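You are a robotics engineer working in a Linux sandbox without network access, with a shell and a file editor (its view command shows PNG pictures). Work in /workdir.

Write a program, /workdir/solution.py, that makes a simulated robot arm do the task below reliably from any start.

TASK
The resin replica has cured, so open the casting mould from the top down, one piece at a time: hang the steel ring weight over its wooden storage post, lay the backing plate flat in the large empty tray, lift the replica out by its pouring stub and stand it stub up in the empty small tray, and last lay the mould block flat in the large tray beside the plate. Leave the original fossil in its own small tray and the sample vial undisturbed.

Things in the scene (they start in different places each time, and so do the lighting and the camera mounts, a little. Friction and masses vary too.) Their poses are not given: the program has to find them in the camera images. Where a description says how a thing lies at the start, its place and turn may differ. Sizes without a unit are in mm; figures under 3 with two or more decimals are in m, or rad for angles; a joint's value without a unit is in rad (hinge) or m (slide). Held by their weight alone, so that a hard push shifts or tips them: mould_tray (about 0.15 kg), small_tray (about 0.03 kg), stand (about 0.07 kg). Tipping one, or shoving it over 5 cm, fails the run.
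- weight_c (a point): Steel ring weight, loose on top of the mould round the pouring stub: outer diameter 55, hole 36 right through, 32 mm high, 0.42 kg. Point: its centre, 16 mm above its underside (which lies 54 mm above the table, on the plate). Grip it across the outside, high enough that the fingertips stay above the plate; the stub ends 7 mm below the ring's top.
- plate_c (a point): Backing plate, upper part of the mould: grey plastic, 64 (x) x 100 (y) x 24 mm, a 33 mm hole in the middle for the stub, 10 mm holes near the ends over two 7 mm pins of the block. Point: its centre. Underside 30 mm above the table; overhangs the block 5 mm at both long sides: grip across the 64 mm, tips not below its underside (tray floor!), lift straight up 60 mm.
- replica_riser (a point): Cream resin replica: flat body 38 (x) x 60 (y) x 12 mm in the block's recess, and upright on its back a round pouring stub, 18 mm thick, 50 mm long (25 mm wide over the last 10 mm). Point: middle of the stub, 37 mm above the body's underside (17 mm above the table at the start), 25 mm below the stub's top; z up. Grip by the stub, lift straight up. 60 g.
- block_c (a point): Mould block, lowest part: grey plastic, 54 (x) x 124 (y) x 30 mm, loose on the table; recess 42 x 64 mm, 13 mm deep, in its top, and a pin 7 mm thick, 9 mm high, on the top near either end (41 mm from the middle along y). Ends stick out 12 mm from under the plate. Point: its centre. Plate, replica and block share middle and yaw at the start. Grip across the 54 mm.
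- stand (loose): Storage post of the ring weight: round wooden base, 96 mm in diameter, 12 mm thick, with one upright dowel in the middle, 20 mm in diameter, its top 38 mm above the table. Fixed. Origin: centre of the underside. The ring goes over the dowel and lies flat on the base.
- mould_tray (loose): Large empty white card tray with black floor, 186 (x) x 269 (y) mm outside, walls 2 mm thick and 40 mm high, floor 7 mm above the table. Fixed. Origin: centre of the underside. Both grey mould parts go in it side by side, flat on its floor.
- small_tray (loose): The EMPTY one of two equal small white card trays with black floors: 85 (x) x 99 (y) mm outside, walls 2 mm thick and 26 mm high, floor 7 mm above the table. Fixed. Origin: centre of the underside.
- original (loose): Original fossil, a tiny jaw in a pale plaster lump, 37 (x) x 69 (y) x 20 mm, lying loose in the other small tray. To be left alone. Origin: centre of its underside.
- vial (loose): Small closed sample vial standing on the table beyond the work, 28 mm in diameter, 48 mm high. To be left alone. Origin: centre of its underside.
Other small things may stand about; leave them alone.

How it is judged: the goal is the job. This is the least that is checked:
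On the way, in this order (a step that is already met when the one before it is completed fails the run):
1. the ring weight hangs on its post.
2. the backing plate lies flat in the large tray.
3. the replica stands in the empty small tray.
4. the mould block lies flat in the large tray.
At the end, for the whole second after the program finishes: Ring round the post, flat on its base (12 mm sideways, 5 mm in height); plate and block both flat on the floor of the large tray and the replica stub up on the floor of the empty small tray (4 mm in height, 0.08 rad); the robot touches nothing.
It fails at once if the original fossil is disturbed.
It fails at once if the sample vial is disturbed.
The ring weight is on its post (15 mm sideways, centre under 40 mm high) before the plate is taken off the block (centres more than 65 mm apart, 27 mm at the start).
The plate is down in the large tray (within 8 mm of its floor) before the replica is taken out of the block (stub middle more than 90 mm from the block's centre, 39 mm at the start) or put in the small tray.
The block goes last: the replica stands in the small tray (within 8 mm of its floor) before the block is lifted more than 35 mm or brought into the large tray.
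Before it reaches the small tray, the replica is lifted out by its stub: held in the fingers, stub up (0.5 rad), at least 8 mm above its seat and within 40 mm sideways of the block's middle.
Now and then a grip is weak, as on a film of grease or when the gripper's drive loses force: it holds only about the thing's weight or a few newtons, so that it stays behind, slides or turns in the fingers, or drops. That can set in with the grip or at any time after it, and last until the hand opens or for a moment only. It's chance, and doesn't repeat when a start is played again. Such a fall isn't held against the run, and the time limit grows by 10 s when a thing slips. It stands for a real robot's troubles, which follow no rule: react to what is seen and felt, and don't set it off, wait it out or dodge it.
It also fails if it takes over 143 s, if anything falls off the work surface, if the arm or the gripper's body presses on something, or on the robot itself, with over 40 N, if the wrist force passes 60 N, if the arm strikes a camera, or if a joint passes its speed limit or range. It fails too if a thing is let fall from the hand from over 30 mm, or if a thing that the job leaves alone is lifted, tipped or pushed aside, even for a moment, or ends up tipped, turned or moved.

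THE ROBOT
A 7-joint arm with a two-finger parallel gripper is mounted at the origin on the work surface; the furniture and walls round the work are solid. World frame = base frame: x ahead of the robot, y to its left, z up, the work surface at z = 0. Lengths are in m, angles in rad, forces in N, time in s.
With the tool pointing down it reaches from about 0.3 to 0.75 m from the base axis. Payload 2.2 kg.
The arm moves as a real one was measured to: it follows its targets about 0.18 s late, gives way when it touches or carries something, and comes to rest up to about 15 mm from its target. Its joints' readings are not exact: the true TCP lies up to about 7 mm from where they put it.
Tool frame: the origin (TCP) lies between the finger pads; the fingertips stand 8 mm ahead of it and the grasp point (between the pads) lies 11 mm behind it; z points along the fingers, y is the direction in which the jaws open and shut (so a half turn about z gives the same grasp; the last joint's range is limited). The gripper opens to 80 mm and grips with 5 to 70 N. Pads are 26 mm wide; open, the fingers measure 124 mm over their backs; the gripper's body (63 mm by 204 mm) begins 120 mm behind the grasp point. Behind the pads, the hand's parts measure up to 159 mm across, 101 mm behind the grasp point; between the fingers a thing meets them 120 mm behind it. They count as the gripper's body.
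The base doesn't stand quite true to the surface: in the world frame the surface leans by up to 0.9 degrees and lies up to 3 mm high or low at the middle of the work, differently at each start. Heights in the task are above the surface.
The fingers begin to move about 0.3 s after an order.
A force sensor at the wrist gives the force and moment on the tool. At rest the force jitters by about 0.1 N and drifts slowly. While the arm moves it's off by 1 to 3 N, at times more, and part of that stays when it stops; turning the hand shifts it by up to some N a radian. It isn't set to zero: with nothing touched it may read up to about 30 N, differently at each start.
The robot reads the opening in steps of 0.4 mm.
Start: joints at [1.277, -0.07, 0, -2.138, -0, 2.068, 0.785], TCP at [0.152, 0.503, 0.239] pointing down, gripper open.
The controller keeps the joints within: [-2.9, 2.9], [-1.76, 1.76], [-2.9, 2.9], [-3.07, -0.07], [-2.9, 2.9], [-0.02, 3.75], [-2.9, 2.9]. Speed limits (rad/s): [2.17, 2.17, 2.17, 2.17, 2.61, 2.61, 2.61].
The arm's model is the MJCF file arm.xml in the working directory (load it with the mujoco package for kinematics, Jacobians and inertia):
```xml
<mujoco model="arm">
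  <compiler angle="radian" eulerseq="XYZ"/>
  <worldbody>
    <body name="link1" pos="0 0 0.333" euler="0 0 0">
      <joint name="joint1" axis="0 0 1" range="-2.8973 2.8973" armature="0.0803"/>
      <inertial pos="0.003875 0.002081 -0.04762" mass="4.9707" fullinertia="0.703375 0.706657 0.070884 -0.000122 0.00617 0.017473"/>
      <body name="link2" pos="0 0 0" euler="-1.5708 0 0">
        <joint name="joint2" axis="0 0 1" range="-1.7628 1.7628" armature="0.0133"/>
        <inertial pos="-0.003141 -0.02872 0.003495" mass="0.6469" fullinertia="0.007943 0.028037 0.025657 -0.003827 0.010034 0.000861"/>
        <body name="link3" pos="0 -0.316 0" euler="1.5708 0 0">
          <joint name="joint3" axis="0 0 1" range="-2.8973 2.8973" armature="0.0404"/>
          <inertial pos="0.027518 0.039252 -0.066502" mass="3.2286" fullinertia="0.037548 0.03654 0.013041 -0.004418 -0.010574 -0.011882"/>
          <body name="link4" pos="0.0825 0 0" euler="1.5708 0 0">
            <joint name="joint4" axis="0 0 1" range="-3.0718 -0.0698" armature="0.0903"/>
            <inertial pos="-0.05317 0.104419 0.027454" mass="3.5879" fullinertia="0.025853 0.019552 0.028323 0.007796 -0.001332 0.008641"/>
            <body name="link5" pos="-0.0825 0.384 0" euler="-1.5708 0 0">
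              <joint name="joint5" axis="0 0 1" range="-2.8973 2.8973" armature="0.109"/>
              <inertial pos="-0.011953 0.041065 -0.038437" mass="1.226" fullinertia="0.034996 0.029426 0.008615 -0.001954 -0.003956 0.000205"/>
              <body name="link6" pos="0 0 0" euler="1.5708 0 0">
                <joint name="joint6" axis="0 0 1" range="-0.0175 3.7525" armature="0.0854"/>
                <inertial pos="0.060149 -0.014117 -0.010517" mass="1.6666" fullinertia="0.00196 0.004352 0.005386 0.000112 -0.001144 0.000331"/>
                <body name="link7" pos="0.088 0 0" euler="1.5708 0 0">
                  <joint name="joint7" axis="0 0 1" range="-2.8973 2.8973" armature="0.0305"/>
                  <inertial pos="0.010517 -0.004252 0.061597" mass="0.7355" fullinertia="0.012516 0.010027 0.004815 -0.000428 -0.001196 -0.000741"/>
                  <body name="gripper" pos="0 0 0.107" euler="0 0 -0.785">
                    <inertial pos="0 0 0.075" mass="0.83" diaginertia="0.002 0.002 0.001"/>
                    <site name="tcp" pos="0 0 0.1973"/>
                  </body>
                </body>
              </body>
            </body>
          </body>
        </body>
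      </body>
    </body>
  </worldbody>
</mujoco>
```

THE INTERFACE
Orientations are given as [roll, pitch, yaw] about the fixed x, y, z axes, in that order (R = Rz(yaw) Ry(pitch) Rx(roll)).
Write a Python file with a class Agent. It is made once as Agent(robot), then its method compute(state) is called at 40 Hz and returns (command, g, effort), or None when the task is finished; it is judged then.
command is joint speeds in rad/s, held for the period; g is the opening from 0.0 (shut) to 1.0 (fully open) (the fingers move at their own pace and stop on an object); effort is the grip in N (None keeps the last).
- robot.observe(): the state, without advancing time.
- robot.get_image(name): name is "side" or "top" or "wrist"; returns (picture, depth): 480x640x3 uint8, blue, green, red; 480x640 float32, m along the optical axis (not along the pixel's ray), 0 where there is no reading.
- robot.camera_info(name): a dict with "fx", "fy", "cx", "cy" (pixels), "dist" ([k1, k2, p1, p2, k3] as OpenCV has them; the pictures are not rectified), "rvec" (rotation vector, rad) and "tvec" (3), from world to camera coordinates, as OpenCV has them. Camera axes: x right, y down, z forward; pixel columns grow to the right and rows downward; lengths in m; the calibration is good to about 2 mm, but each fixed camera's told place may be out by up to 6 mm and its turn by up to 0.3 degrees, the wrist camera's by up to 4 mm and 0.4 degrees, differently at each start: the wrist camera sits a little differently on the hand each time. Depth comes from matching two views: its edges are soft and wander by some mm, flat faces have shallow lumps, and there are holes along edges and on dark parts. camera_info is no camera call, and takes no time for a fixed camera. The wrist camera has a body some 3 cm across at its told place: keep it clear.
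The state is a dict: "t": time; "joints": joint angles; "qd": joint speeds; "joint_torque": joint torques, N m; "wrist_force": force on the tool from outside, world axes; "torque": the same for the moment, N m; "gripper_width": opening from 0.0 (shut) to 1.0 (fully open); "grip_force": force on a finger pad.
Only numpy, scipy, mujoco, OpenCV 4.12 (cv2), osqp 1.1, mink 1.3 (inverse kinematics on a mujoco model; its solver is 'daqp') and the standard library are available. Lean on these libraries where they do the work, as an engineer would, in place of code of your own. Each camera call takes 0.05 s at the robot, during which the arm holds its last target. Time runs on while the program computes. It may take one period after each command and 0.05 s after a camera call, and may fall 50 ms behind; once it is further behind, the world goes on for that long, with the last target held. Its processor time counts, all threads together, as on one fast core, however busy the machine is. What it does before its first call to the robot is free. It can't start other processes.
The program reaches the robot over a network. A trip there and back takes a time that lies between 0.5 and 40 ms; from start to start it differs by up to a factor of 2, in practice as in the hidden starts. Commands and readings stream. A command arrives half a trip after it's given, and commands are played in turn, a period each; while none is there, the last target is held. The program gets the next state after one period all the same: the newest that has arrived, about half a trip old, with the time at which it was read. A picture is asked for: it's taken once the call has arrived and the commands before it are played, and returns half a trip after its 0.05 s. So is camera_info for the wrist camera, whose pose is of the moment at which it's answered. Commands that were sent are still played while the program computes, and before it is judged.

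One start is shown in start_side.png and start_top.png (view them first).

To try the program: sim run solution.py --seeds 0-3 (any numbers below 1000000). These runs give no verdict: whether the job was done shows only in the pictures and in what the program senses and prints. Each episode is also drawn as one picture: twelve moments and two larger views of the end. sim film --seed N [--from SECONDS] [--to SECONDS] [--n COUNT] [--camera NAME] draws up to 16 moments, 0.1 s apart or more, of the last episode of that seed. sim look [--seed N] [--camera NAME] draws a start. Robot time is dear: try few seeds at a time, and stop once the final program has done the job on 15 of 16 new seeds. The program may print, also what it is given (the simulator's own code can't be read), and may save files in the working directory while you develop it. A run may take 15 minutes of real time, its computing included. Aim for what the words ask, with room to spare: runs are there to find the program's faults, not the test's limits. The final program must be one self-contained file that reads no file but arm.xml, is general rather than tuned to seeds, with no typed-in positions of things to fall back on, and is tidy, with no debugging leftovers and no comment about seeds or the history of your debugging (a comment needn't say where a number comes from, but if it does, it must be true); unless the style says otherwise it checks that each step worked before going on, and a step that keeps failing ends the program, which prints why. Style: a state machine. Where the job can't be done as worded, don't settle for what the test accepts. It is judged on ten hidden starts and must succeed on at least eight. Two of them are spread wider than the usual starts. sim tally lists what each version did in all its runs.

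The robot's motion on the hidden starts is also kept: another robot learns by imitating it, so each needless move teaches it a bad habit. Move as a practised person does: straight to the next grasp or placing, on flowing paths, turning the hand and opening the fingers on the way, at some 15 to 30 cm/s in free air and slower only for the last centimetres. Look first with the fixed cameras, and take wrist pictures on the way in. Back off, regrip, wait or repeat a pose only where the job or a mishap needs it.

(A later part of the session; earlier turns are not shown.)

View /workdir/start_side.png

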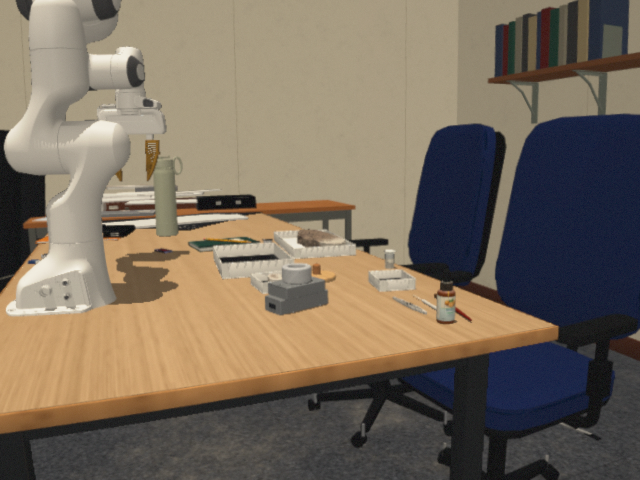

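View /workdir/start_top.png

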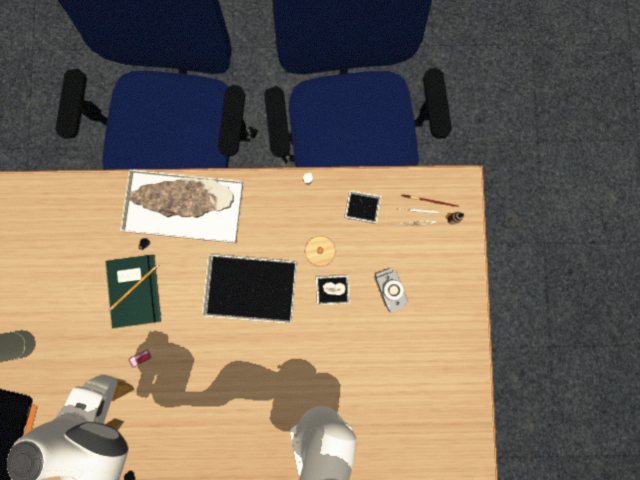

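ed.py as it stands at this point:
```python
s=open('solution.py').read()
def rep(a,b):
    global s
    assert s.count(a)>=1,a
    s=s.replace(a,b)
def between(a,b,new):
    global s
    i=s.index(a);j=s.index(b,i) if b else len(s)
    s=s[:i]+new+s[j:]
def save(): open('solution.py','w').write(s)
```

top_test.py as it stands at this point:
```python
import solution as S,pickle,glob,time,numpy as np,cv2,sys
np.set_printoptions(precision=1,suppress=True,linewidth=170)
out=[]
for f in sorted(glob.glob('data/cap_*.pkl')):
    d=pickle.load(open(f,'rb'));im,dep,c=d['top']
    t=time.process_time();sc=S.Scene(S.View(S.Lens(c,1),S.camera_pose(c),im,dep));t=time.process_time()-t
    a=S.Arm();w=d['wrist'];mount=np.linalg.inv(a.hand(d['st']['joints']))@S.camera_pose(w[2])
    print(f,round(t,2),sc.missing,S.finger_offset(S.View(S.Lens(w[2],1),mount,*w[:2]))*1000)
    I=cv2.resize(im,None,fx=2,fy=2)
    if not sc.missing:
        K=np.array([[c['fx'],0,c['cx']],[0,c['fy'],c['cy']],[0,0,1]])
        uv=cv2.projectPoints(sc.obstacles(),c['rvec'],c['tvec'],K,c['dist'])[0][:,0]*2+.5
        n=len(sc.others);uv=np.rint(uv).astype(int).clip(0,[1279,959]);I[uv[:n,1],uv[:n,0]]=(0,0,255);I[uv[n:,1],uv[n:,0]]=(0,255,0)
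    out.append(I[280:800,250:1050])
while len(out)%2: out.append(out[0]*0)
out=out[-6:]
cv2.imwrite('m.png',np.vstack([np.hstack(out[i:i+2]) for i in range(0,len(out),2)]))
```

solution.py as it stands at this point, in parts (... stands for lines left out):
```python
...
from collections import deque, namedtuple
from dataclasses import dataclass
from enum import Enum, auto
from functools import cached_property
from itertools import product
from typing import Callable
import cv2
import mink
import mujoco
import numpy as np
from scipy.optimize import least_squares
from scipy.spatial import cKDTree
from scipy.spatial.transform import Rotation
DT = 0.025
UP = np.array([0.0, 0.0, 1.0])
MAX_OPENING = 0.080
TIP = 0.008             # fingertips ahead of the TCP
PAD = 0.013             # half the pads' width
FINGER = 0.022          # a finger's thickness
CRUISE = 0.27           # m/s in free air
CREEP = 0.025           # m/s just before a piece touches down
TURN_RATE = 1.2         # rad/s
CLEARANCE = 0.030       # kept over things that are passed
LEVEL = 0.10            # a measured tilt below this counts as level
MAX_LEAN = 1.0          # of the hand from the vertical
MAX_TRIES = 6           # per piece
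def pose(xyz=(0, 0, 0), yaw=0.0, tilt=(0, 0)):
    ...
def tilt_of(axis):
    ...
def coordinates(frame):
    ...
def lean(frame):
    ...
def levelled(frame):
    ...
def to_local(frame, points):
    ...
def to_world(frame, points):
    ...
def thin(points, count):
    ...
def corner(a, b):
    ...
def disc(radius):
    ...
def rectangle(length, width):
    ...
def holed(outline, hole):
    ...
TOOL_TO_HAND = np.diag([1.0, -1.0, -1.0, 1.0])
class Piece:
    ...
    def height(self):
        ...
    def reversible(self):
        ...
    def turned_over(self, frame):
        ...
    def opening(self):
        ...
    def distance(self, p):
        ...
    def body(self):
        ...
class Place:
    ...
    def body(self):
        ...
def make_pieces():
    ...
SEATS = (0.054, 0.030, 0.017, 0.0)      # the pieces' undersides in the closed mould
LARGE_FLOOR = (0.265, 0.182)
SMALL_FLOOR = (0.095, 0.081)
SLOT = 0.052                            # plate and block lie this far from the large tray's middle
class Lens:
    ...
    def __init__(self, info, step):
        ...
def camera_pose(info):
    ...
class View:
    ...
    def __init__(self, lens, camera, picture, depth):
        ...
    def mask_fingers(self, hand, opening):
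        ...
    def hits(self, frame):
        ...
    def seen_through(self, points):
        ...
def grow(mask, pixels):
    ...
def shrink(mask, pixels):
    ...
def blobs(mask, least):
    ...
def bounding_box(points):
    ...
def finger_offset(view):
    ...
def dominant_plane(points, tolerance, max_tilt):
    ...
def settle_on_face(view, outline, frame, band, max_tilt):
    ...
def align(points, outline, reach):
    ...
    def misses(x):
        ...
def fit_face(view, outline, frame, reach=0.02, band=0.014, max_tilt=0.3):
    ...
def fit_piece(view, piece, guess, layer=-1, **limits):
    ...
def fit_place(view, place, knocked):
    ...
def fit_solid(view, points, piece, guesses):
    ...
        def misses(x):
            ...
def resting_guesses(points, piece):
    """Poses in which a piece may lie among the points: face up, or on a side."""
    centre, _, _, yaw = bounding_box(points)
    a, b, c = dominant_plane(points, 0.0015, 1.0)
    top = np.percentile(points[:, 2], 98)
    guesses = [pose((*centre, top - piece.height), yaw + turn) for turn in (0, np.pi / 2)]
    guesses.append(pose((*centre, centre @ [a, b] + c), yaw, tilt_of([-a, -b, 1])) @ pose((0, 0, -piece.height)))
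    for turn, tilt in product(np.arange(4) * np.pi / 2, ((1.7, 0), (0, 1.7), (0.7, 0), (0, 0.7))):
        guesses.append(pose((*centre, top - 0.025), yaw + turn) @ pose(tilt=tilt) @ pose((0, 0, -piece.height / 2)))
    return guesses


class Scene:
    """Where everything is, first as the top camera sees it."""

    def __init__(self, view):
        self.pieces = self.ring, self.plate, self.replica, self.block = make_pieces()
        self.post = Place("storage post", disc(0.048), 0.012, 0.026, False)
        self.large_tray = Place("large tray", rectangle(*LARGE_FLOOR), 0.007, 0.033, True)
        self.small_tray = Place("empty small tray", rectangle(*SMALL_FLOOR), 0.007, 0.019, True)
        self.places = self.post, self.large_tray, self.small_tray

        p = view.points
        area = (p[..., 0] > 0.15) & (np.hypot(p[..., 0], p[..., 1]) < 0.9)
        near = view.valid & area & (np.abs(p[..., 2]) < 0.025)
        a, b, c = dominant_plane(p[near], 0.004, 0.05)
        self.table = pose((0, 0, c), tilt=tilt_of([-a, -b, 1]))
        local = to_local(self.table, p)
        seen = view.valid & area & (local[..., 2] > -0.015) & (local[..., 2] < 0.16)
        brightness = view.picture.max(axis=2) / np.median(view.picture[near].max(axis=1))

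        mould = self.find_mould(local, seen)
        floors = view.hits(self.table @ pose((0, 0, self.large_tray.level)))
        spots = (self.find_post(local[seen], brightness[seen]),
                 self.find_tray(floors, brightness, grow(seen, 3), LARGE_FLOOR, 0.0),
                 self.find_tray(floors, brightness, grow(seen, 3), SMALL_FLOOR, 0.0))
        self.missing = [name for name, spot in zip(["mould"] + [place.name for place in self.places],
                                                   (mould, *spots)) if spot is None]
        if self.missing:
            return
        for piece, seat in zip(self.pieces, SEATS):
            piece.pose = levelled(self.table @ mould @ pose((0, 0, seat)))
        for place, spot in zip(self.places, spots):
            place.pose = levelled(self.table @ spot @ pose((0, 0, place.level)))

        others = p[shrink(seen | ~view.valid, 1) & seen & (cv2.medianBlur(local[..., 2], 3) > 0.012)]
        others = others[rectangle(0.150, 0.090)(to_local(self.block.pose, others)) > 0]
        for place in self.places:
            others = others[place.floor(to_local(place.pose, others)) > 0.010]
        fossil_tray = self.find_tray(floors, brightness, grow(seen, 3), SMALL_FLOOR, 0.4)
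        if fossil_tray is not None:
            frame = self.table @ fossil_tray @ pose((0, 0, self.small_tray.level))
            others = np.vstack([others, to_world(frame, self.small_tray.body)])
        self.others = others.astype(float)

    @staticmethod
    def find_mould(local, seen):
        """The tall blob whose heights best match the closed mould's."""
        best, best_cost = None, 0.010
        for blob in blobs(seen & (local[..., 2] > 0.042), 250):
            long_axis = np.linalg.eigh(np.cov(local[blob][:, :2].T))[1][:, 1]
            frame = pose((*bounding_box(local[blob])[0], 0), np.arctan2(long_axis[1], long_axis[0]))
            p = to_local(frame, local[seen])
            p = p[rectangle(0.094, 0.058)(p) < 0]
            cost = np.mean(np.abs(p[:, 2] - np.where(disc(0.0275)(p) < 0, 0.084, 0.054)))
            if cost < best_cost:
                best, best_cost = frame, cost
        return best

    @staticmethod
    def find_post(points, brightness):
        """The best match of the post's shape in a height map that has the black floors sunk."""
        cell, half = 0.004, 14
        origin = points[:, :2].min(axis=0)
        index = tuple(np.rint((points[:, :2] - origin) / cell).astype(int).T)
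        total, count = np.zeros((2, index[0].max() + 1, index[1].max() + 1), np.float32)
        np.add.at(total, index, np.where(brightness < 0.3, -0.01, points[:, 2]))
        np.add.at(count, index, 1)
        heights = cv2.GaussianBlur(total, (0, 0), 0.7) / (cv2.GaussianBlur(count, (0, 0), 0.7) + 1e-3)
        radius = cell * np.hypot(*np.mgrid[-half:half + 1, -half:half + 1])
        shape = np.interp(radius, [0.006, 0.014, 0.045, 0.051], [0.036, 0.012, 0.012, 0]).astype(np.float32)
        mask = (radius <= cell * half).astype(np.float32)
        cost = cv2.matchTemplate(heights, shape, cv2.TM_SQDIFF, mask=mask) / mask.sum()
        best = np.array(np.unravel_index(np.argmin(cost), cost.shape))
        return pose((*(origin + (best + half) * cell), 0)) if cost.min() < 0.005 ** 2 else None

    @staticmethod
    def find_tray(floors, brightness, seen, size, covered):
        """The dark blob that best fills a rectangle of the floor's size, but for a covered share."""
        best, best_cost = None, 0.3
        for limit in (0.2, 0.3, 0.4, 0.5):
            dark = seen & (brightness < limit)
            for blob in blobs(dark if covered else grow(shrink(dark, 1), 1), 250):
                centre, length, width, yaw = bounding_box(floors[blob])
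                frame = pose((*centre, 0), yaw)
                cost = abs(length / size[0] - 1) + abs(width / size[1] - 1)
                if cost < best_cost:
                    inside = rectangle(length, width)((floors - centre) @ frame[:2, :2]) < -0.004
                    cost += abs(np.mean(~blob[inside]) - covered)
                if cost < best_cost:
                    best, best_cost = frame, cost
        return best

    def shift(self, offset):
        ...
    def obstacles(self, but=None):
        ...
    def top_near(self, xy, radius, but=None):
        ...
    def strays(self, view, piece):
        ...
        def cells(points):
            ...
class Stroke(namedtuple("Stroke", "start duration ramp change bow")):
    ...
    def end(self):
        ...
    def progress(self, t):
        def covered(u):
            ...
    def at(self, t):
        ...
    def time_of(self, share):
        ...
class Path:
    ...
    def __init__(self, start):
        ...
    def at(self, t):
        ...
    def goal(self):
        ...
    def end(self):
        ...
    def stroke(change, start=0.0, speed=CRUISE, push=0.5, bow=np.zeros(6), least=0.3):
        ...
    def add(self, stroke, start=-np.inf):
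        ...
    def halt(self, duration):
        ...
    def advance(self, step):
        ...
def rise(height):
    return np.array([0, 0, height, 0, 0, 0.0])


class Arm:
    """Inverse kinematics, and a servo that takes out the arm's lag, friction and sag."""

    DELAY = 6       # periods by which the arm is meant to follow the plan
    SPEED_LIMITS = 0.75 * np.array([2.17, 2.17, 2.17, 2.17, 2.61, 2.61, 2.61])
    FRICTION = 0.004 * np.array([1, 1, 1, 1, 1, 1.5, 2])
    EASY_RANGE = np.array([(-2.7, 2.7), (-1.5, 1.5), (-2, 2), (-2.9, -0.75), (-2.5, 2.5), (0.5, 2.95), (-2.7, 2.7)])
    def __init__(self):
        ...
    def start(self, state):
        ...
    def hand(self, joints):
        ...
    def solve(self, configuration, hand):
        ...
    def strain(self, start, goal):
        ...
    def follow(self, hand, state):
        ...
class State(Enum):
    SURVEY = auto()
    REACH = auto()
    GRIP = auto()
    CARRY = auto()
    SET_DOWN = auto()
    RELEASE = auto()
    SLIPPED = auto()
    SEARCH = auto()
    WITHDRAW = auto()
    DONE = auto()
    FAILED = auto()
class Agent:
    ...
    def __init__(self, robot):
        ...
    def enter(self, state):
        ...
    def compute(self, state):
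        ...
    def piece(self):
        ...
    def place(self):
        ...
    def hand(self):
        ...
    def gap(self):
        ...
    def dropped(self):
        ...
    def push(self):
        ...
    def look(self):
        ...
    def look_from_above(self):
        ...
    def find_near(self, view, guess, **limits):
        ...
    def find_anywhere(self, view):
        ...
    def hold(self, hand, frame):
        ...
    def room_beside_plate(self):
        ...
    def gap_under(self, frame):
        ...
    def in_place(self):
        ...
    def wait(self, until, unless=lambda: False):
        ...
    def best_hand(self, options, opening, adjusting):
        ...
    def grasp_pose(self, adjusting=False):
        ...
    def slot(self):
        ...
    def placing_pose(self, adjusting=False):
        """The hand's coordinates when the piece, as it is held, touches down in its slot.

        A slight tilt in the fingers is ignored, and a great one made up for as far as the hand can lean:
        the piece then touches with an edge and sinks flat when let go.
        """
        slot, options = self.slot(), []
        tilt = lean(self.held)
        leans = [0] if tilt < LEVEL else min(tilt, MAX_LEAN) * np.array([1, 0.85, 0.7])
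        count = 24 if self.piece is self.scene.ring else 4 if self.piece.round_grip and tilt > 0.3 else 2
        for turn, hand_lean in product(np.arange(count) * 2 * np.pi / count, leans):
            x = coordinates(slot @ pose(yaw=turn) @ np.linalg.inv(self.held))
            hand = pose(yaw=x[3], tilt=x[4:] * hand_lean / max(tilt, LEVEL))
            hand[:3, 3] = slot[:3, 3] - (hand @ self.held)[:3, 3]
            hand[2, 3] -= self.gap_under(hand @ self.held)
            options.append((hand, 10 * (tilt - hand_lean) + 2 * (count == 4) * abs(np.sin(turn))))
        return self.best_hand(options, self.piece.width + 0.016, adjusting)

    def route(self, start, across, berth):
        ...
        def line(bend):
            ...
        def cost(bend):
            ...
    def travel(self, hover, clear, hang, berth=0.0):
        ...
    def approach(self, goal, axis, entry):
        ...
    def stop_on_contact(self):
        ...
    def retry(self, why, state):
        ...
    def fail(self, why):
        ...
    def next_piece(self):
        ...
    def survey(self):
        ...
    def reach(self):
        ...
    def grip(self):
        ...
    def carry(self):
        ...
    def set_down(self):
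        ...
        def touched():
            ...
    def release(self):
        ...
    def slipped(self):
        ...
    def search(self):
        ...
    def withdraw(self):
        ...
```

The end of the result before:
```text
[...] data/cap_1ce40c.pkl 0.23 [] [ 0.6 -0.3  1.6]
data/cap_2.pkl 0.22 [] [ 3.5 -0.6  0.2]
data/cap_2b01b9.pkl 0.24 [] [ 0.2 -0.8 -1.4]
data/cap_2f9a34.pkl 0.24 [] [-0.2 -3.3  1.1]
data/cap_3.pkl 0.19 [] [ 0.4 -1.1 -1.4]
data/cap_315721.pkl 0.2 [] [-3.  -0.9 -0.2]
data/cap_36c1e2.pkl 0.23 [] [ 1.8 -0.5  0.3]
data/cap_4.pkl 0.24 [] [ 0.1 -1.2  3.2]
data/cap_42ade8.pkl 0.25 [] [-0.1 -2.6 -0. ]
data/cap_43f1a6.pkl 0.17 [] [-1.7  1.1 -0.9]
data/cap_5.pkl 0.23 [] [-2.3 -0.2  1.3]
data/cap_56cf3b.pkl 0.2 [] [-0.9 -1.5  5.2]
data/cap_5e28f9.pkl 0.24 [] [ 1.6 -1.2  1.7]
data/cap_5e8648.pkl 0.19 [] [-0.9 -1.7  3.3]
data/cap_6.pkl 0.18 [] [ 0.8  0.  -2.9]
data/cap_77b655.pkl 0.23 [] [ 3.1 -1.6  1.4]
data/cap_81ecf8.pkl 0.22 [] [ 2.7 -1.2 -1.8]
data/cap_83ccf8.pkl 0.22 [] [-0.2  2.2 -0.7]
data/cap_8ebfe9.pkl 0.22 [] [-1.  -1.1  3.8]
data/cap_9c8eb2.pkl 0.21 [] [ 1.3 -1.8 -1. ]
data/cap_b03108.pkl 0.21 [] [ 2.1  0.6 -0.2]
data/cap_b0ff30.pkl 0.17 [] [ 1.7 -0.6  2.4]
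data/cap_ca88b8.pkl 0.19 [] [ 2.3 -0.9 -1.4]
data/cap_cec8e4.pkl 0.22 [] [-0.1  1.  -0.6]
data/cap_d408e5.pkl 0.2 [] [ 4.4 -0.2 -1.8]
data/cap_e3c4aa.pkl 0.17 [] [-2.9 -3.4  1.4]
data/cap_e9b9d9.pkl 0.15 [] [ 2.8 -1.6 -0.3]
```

```bash
cd /workdir; python - <<'E'
from ed import *
rep("""            options.append((hand, 10 * (tilt - hand_lean) + 2 * (count == 4) * abs(np.sin(turn))))""",
"""            left, crosswise = tilt - hand_lean, count == 4 and abs(np.sin(turn)) > 0.5
            options.append((hand, 10 * left + 200 * max(0, left - 0.6) + 2 * crosswise))""")
rep("(0.5, 2.95)","(0.5, 3.0)")
save()
E
cat > top2.py <<'E'
import solution as S,pickle,glob,numpy as np,cv2
np.set_printoptions(precision=2,suppress=True,linewidth=170)
out=[];R=[]
for f in sorted(glob.glob('data/cap_??????.pkl')):
    d=pickle.load(open(f,'rb'));im,dep,c=d['top'];L=S.Lens(c,1)
    sc=S.Scene(S.View(L,S.camera_pose(c),im,dep));I=im.copy()
    pr=lambda P:cv2.projectPoints(np.array(P,float),c['rvec'],c['tvec'],L.matrix,c['dist'])[0][:,0]
    for fr,(a,b),col in((sc.plate.pose@S.pose((0,0,.024)),(.1,.064),(0,0,255)),(sc.large_tray.pose,S.LARGE_FLOOR,(0,255,0)),(sc.small_tray.pose,S.SMALL_FLOOR,(255,255,0)),(sc.post.pose,(.096,.096),(255,0,255))):
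        P=S.to_world(fr,np.array([[-a,-b,0],[a,-b,0],[a,b,0],[-a,b,0]])/2);cv2.polylines(I,[(pr(P)*16).astype(np.int32)],True,col,1,cv2.LINE_AA,4)
    out.append(I[140:400,130:530]);R.append([np.hypot(*t.pose[:2,3]) for t in(sc.block,*sc.places)])
    x=im.astype(float)
    for name,J in(('dim',x*.5),('bright',x*1.4),('haze',x*.75+45),('tint',x*[.7,.9,1.15]),('blue',x*[1.2,1,.8])):
        s2=S.Scene(S.View(L,S.camera_pose(c),J.clip(0,255).astype('u1'),dep))
        if s2.missing or max(np.linalg.norm(a.pose[:3,3]-b.pose[:3,3]) for a,b in zip(sc.places,s2.places))>.006: print(f,name,s2.missing)
print(np.min(R,0),np.max(R,0))
cv2.imwrite('m.png',np.vstack([np.hstack(out[i:i+4]) for i in range(0,24,4)]))
E
OMP_NUM_THREADS=1 python top2.py
```

View /workdir/m.png

```text
data/cap_b0ff30.pkl haze ['empty small tray']
data/cap_e9b9d9.pkl bright ['empty small tray']
data/cap_e9b9d9.pkl haze ['empty small tray']
[0.42 0.43 0.42 0.42] [0.64 0.71 0.58 0.72]
```

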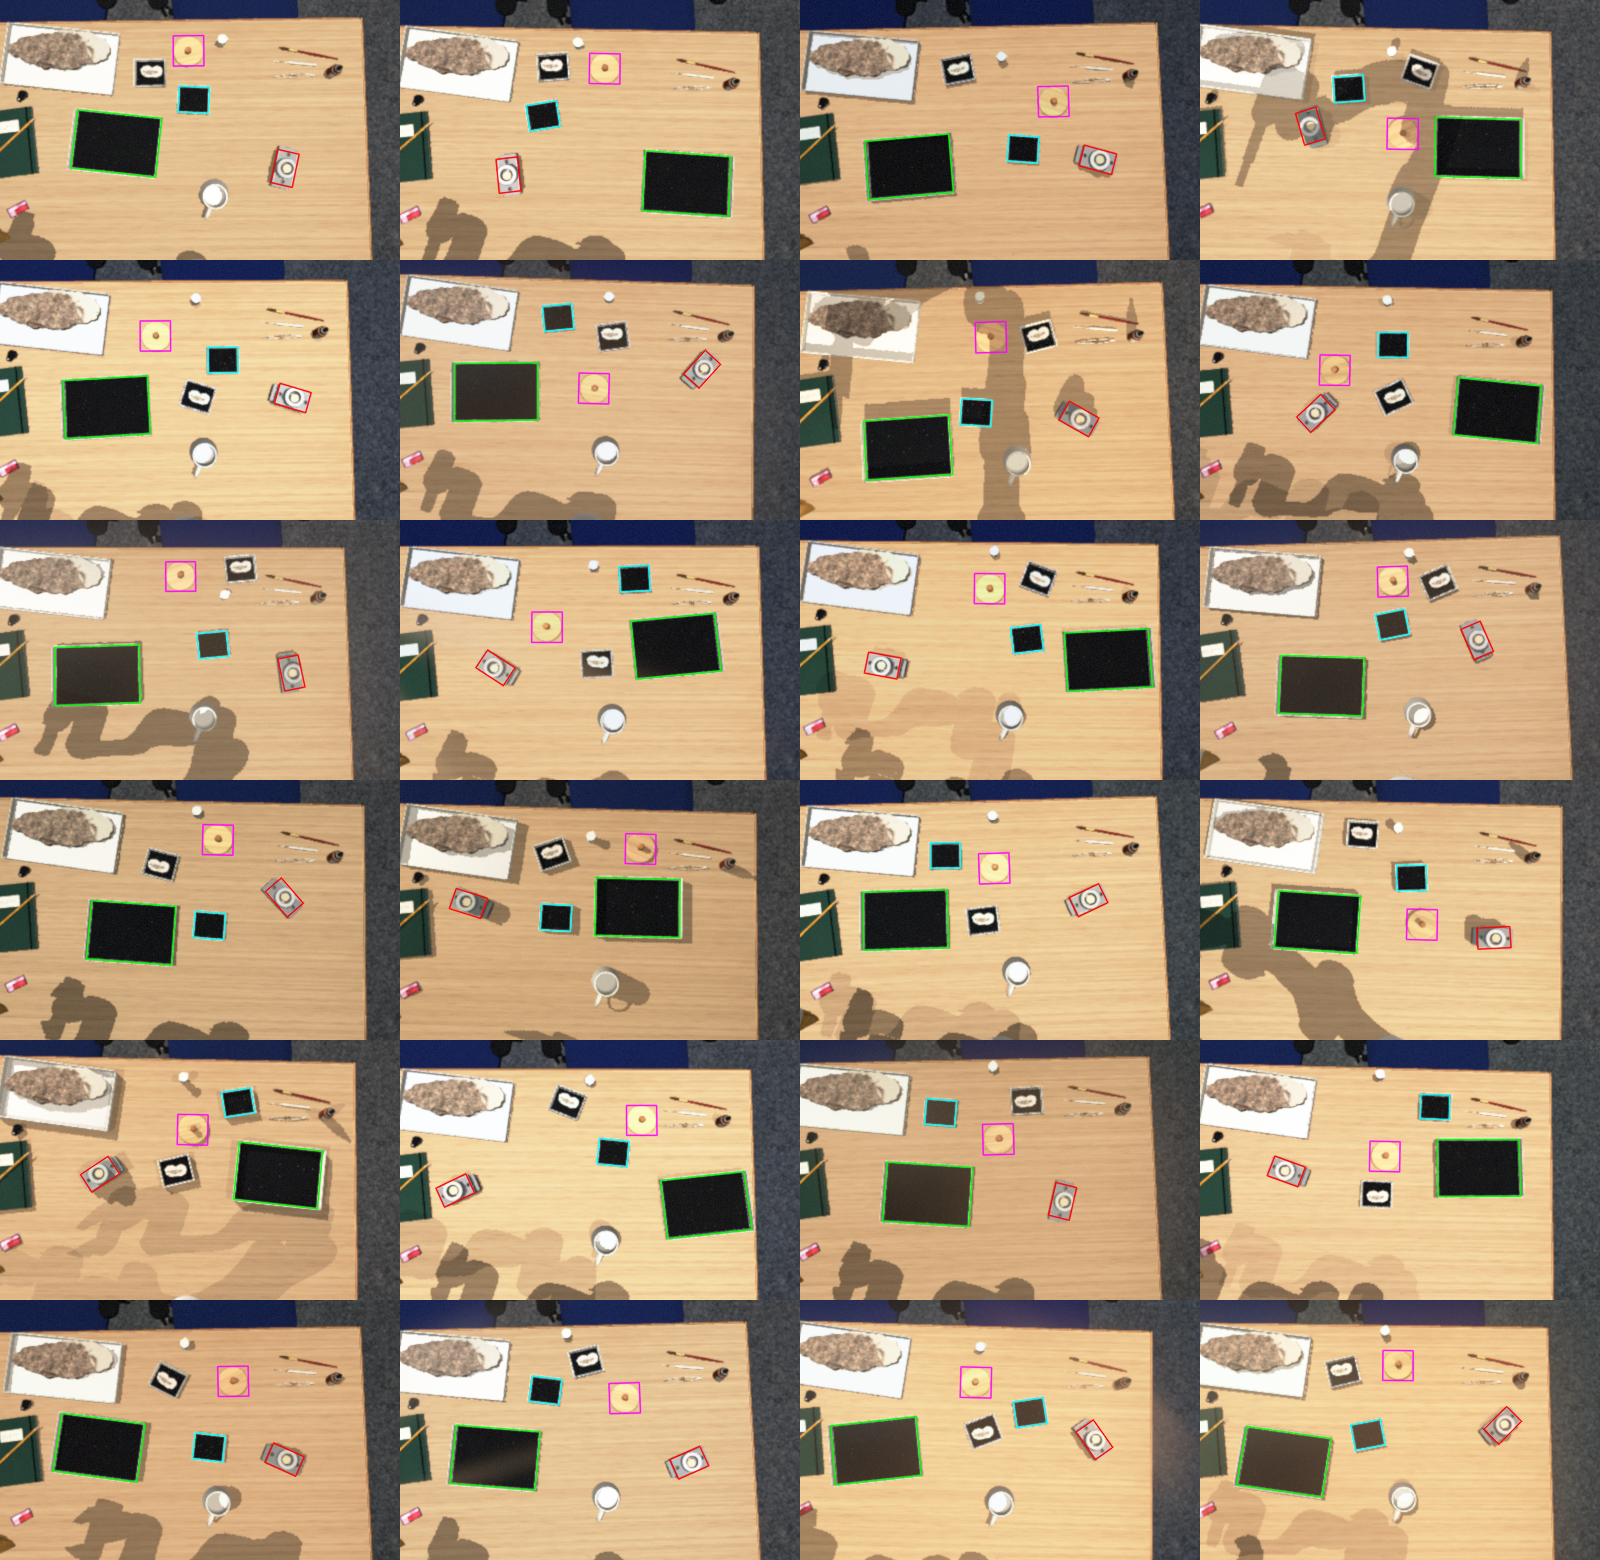

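```bash
cd /workdir; python - <<'E'
from ed import *
between("        mould = self.find_mould(local, seen)","        self.missing =","""        heights = cv2.medianBlur(local[..., 2] * view.valid, 3)
        shade = np.where(grow(seen, 3) & (heights < 0.017), brightness, np.inf)
        floors = view.hits(self.table @ pose((0, 0, self.large_tray.level)))
        mould = self.find_mould(local, seen)
        spots = (self.find_post(local[seen], brightness[seen]),
                 self.find_tray(floors, shade, LARGE_FLOOR, 0.0),
                 self.find_tray(floors, shade, SMALL_FLOOR, 0.0))
""")
rep("(cv2.medianBlur(local[..., 2], 3) > 0.012)","(heights > 0.012)")
rep("self.find_tray(floors, brightness, grow(seen, 3), SMALL_FLOOR, 0.4)","self.find_tray(floors, shade, SMALL_FLOOR, 0.4)")
rep("def find_tray(floors, brightness, seen, size, covered):","def find_tray(floors, shade, size, covered):")
rep("The dark blob that","The low, dark blob that")
rep("(0.2, 0.3, 0.4, 0.5)","(0.25, 0.4, 0.5, 0.6, 0.7)")
rep("dark = seen & (brightness < limit)","dark = shade < limit")
save()
E
OMP_NUM_THREADS=1 python top2.py
python - <<'E'
import solution as S,pickle,glob,numpy as np,cv2
mt=cv2.matchTemplate;R=[]
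def spy(*a,**k):
    c=mt(*a,**k);d=np.sqrt(np.abs(c)/k['mask'].sum())*1e3;i,j=np.unravel_index(d.argmin(),d.shape);m=d.min();d[max(0,i-10):i+10,max(0,j-10):j+10]=99;R.append((m,d.min()));return c
cv2.matchTemplate=spy
ft=S.Scene.find_tray;F=[]
def spy2(*a):
    r=ft(*a)
    if a[-1]:F.append(r is not None)
    return r
S.Scene.find_tray=staticmethod(spy2)
for f in sorted(glob.glob('data/cap_*.pkl')):
    im,dep,c=pickle.load(open(f,'rb'))['top'];S.Scene(S.View(S.Lens(c,1),S.camera_pose(c),im,dep))
print(np.round(R,1).T,np.mean(F))
E
cat solution.py | sed -n '1,620p'
```

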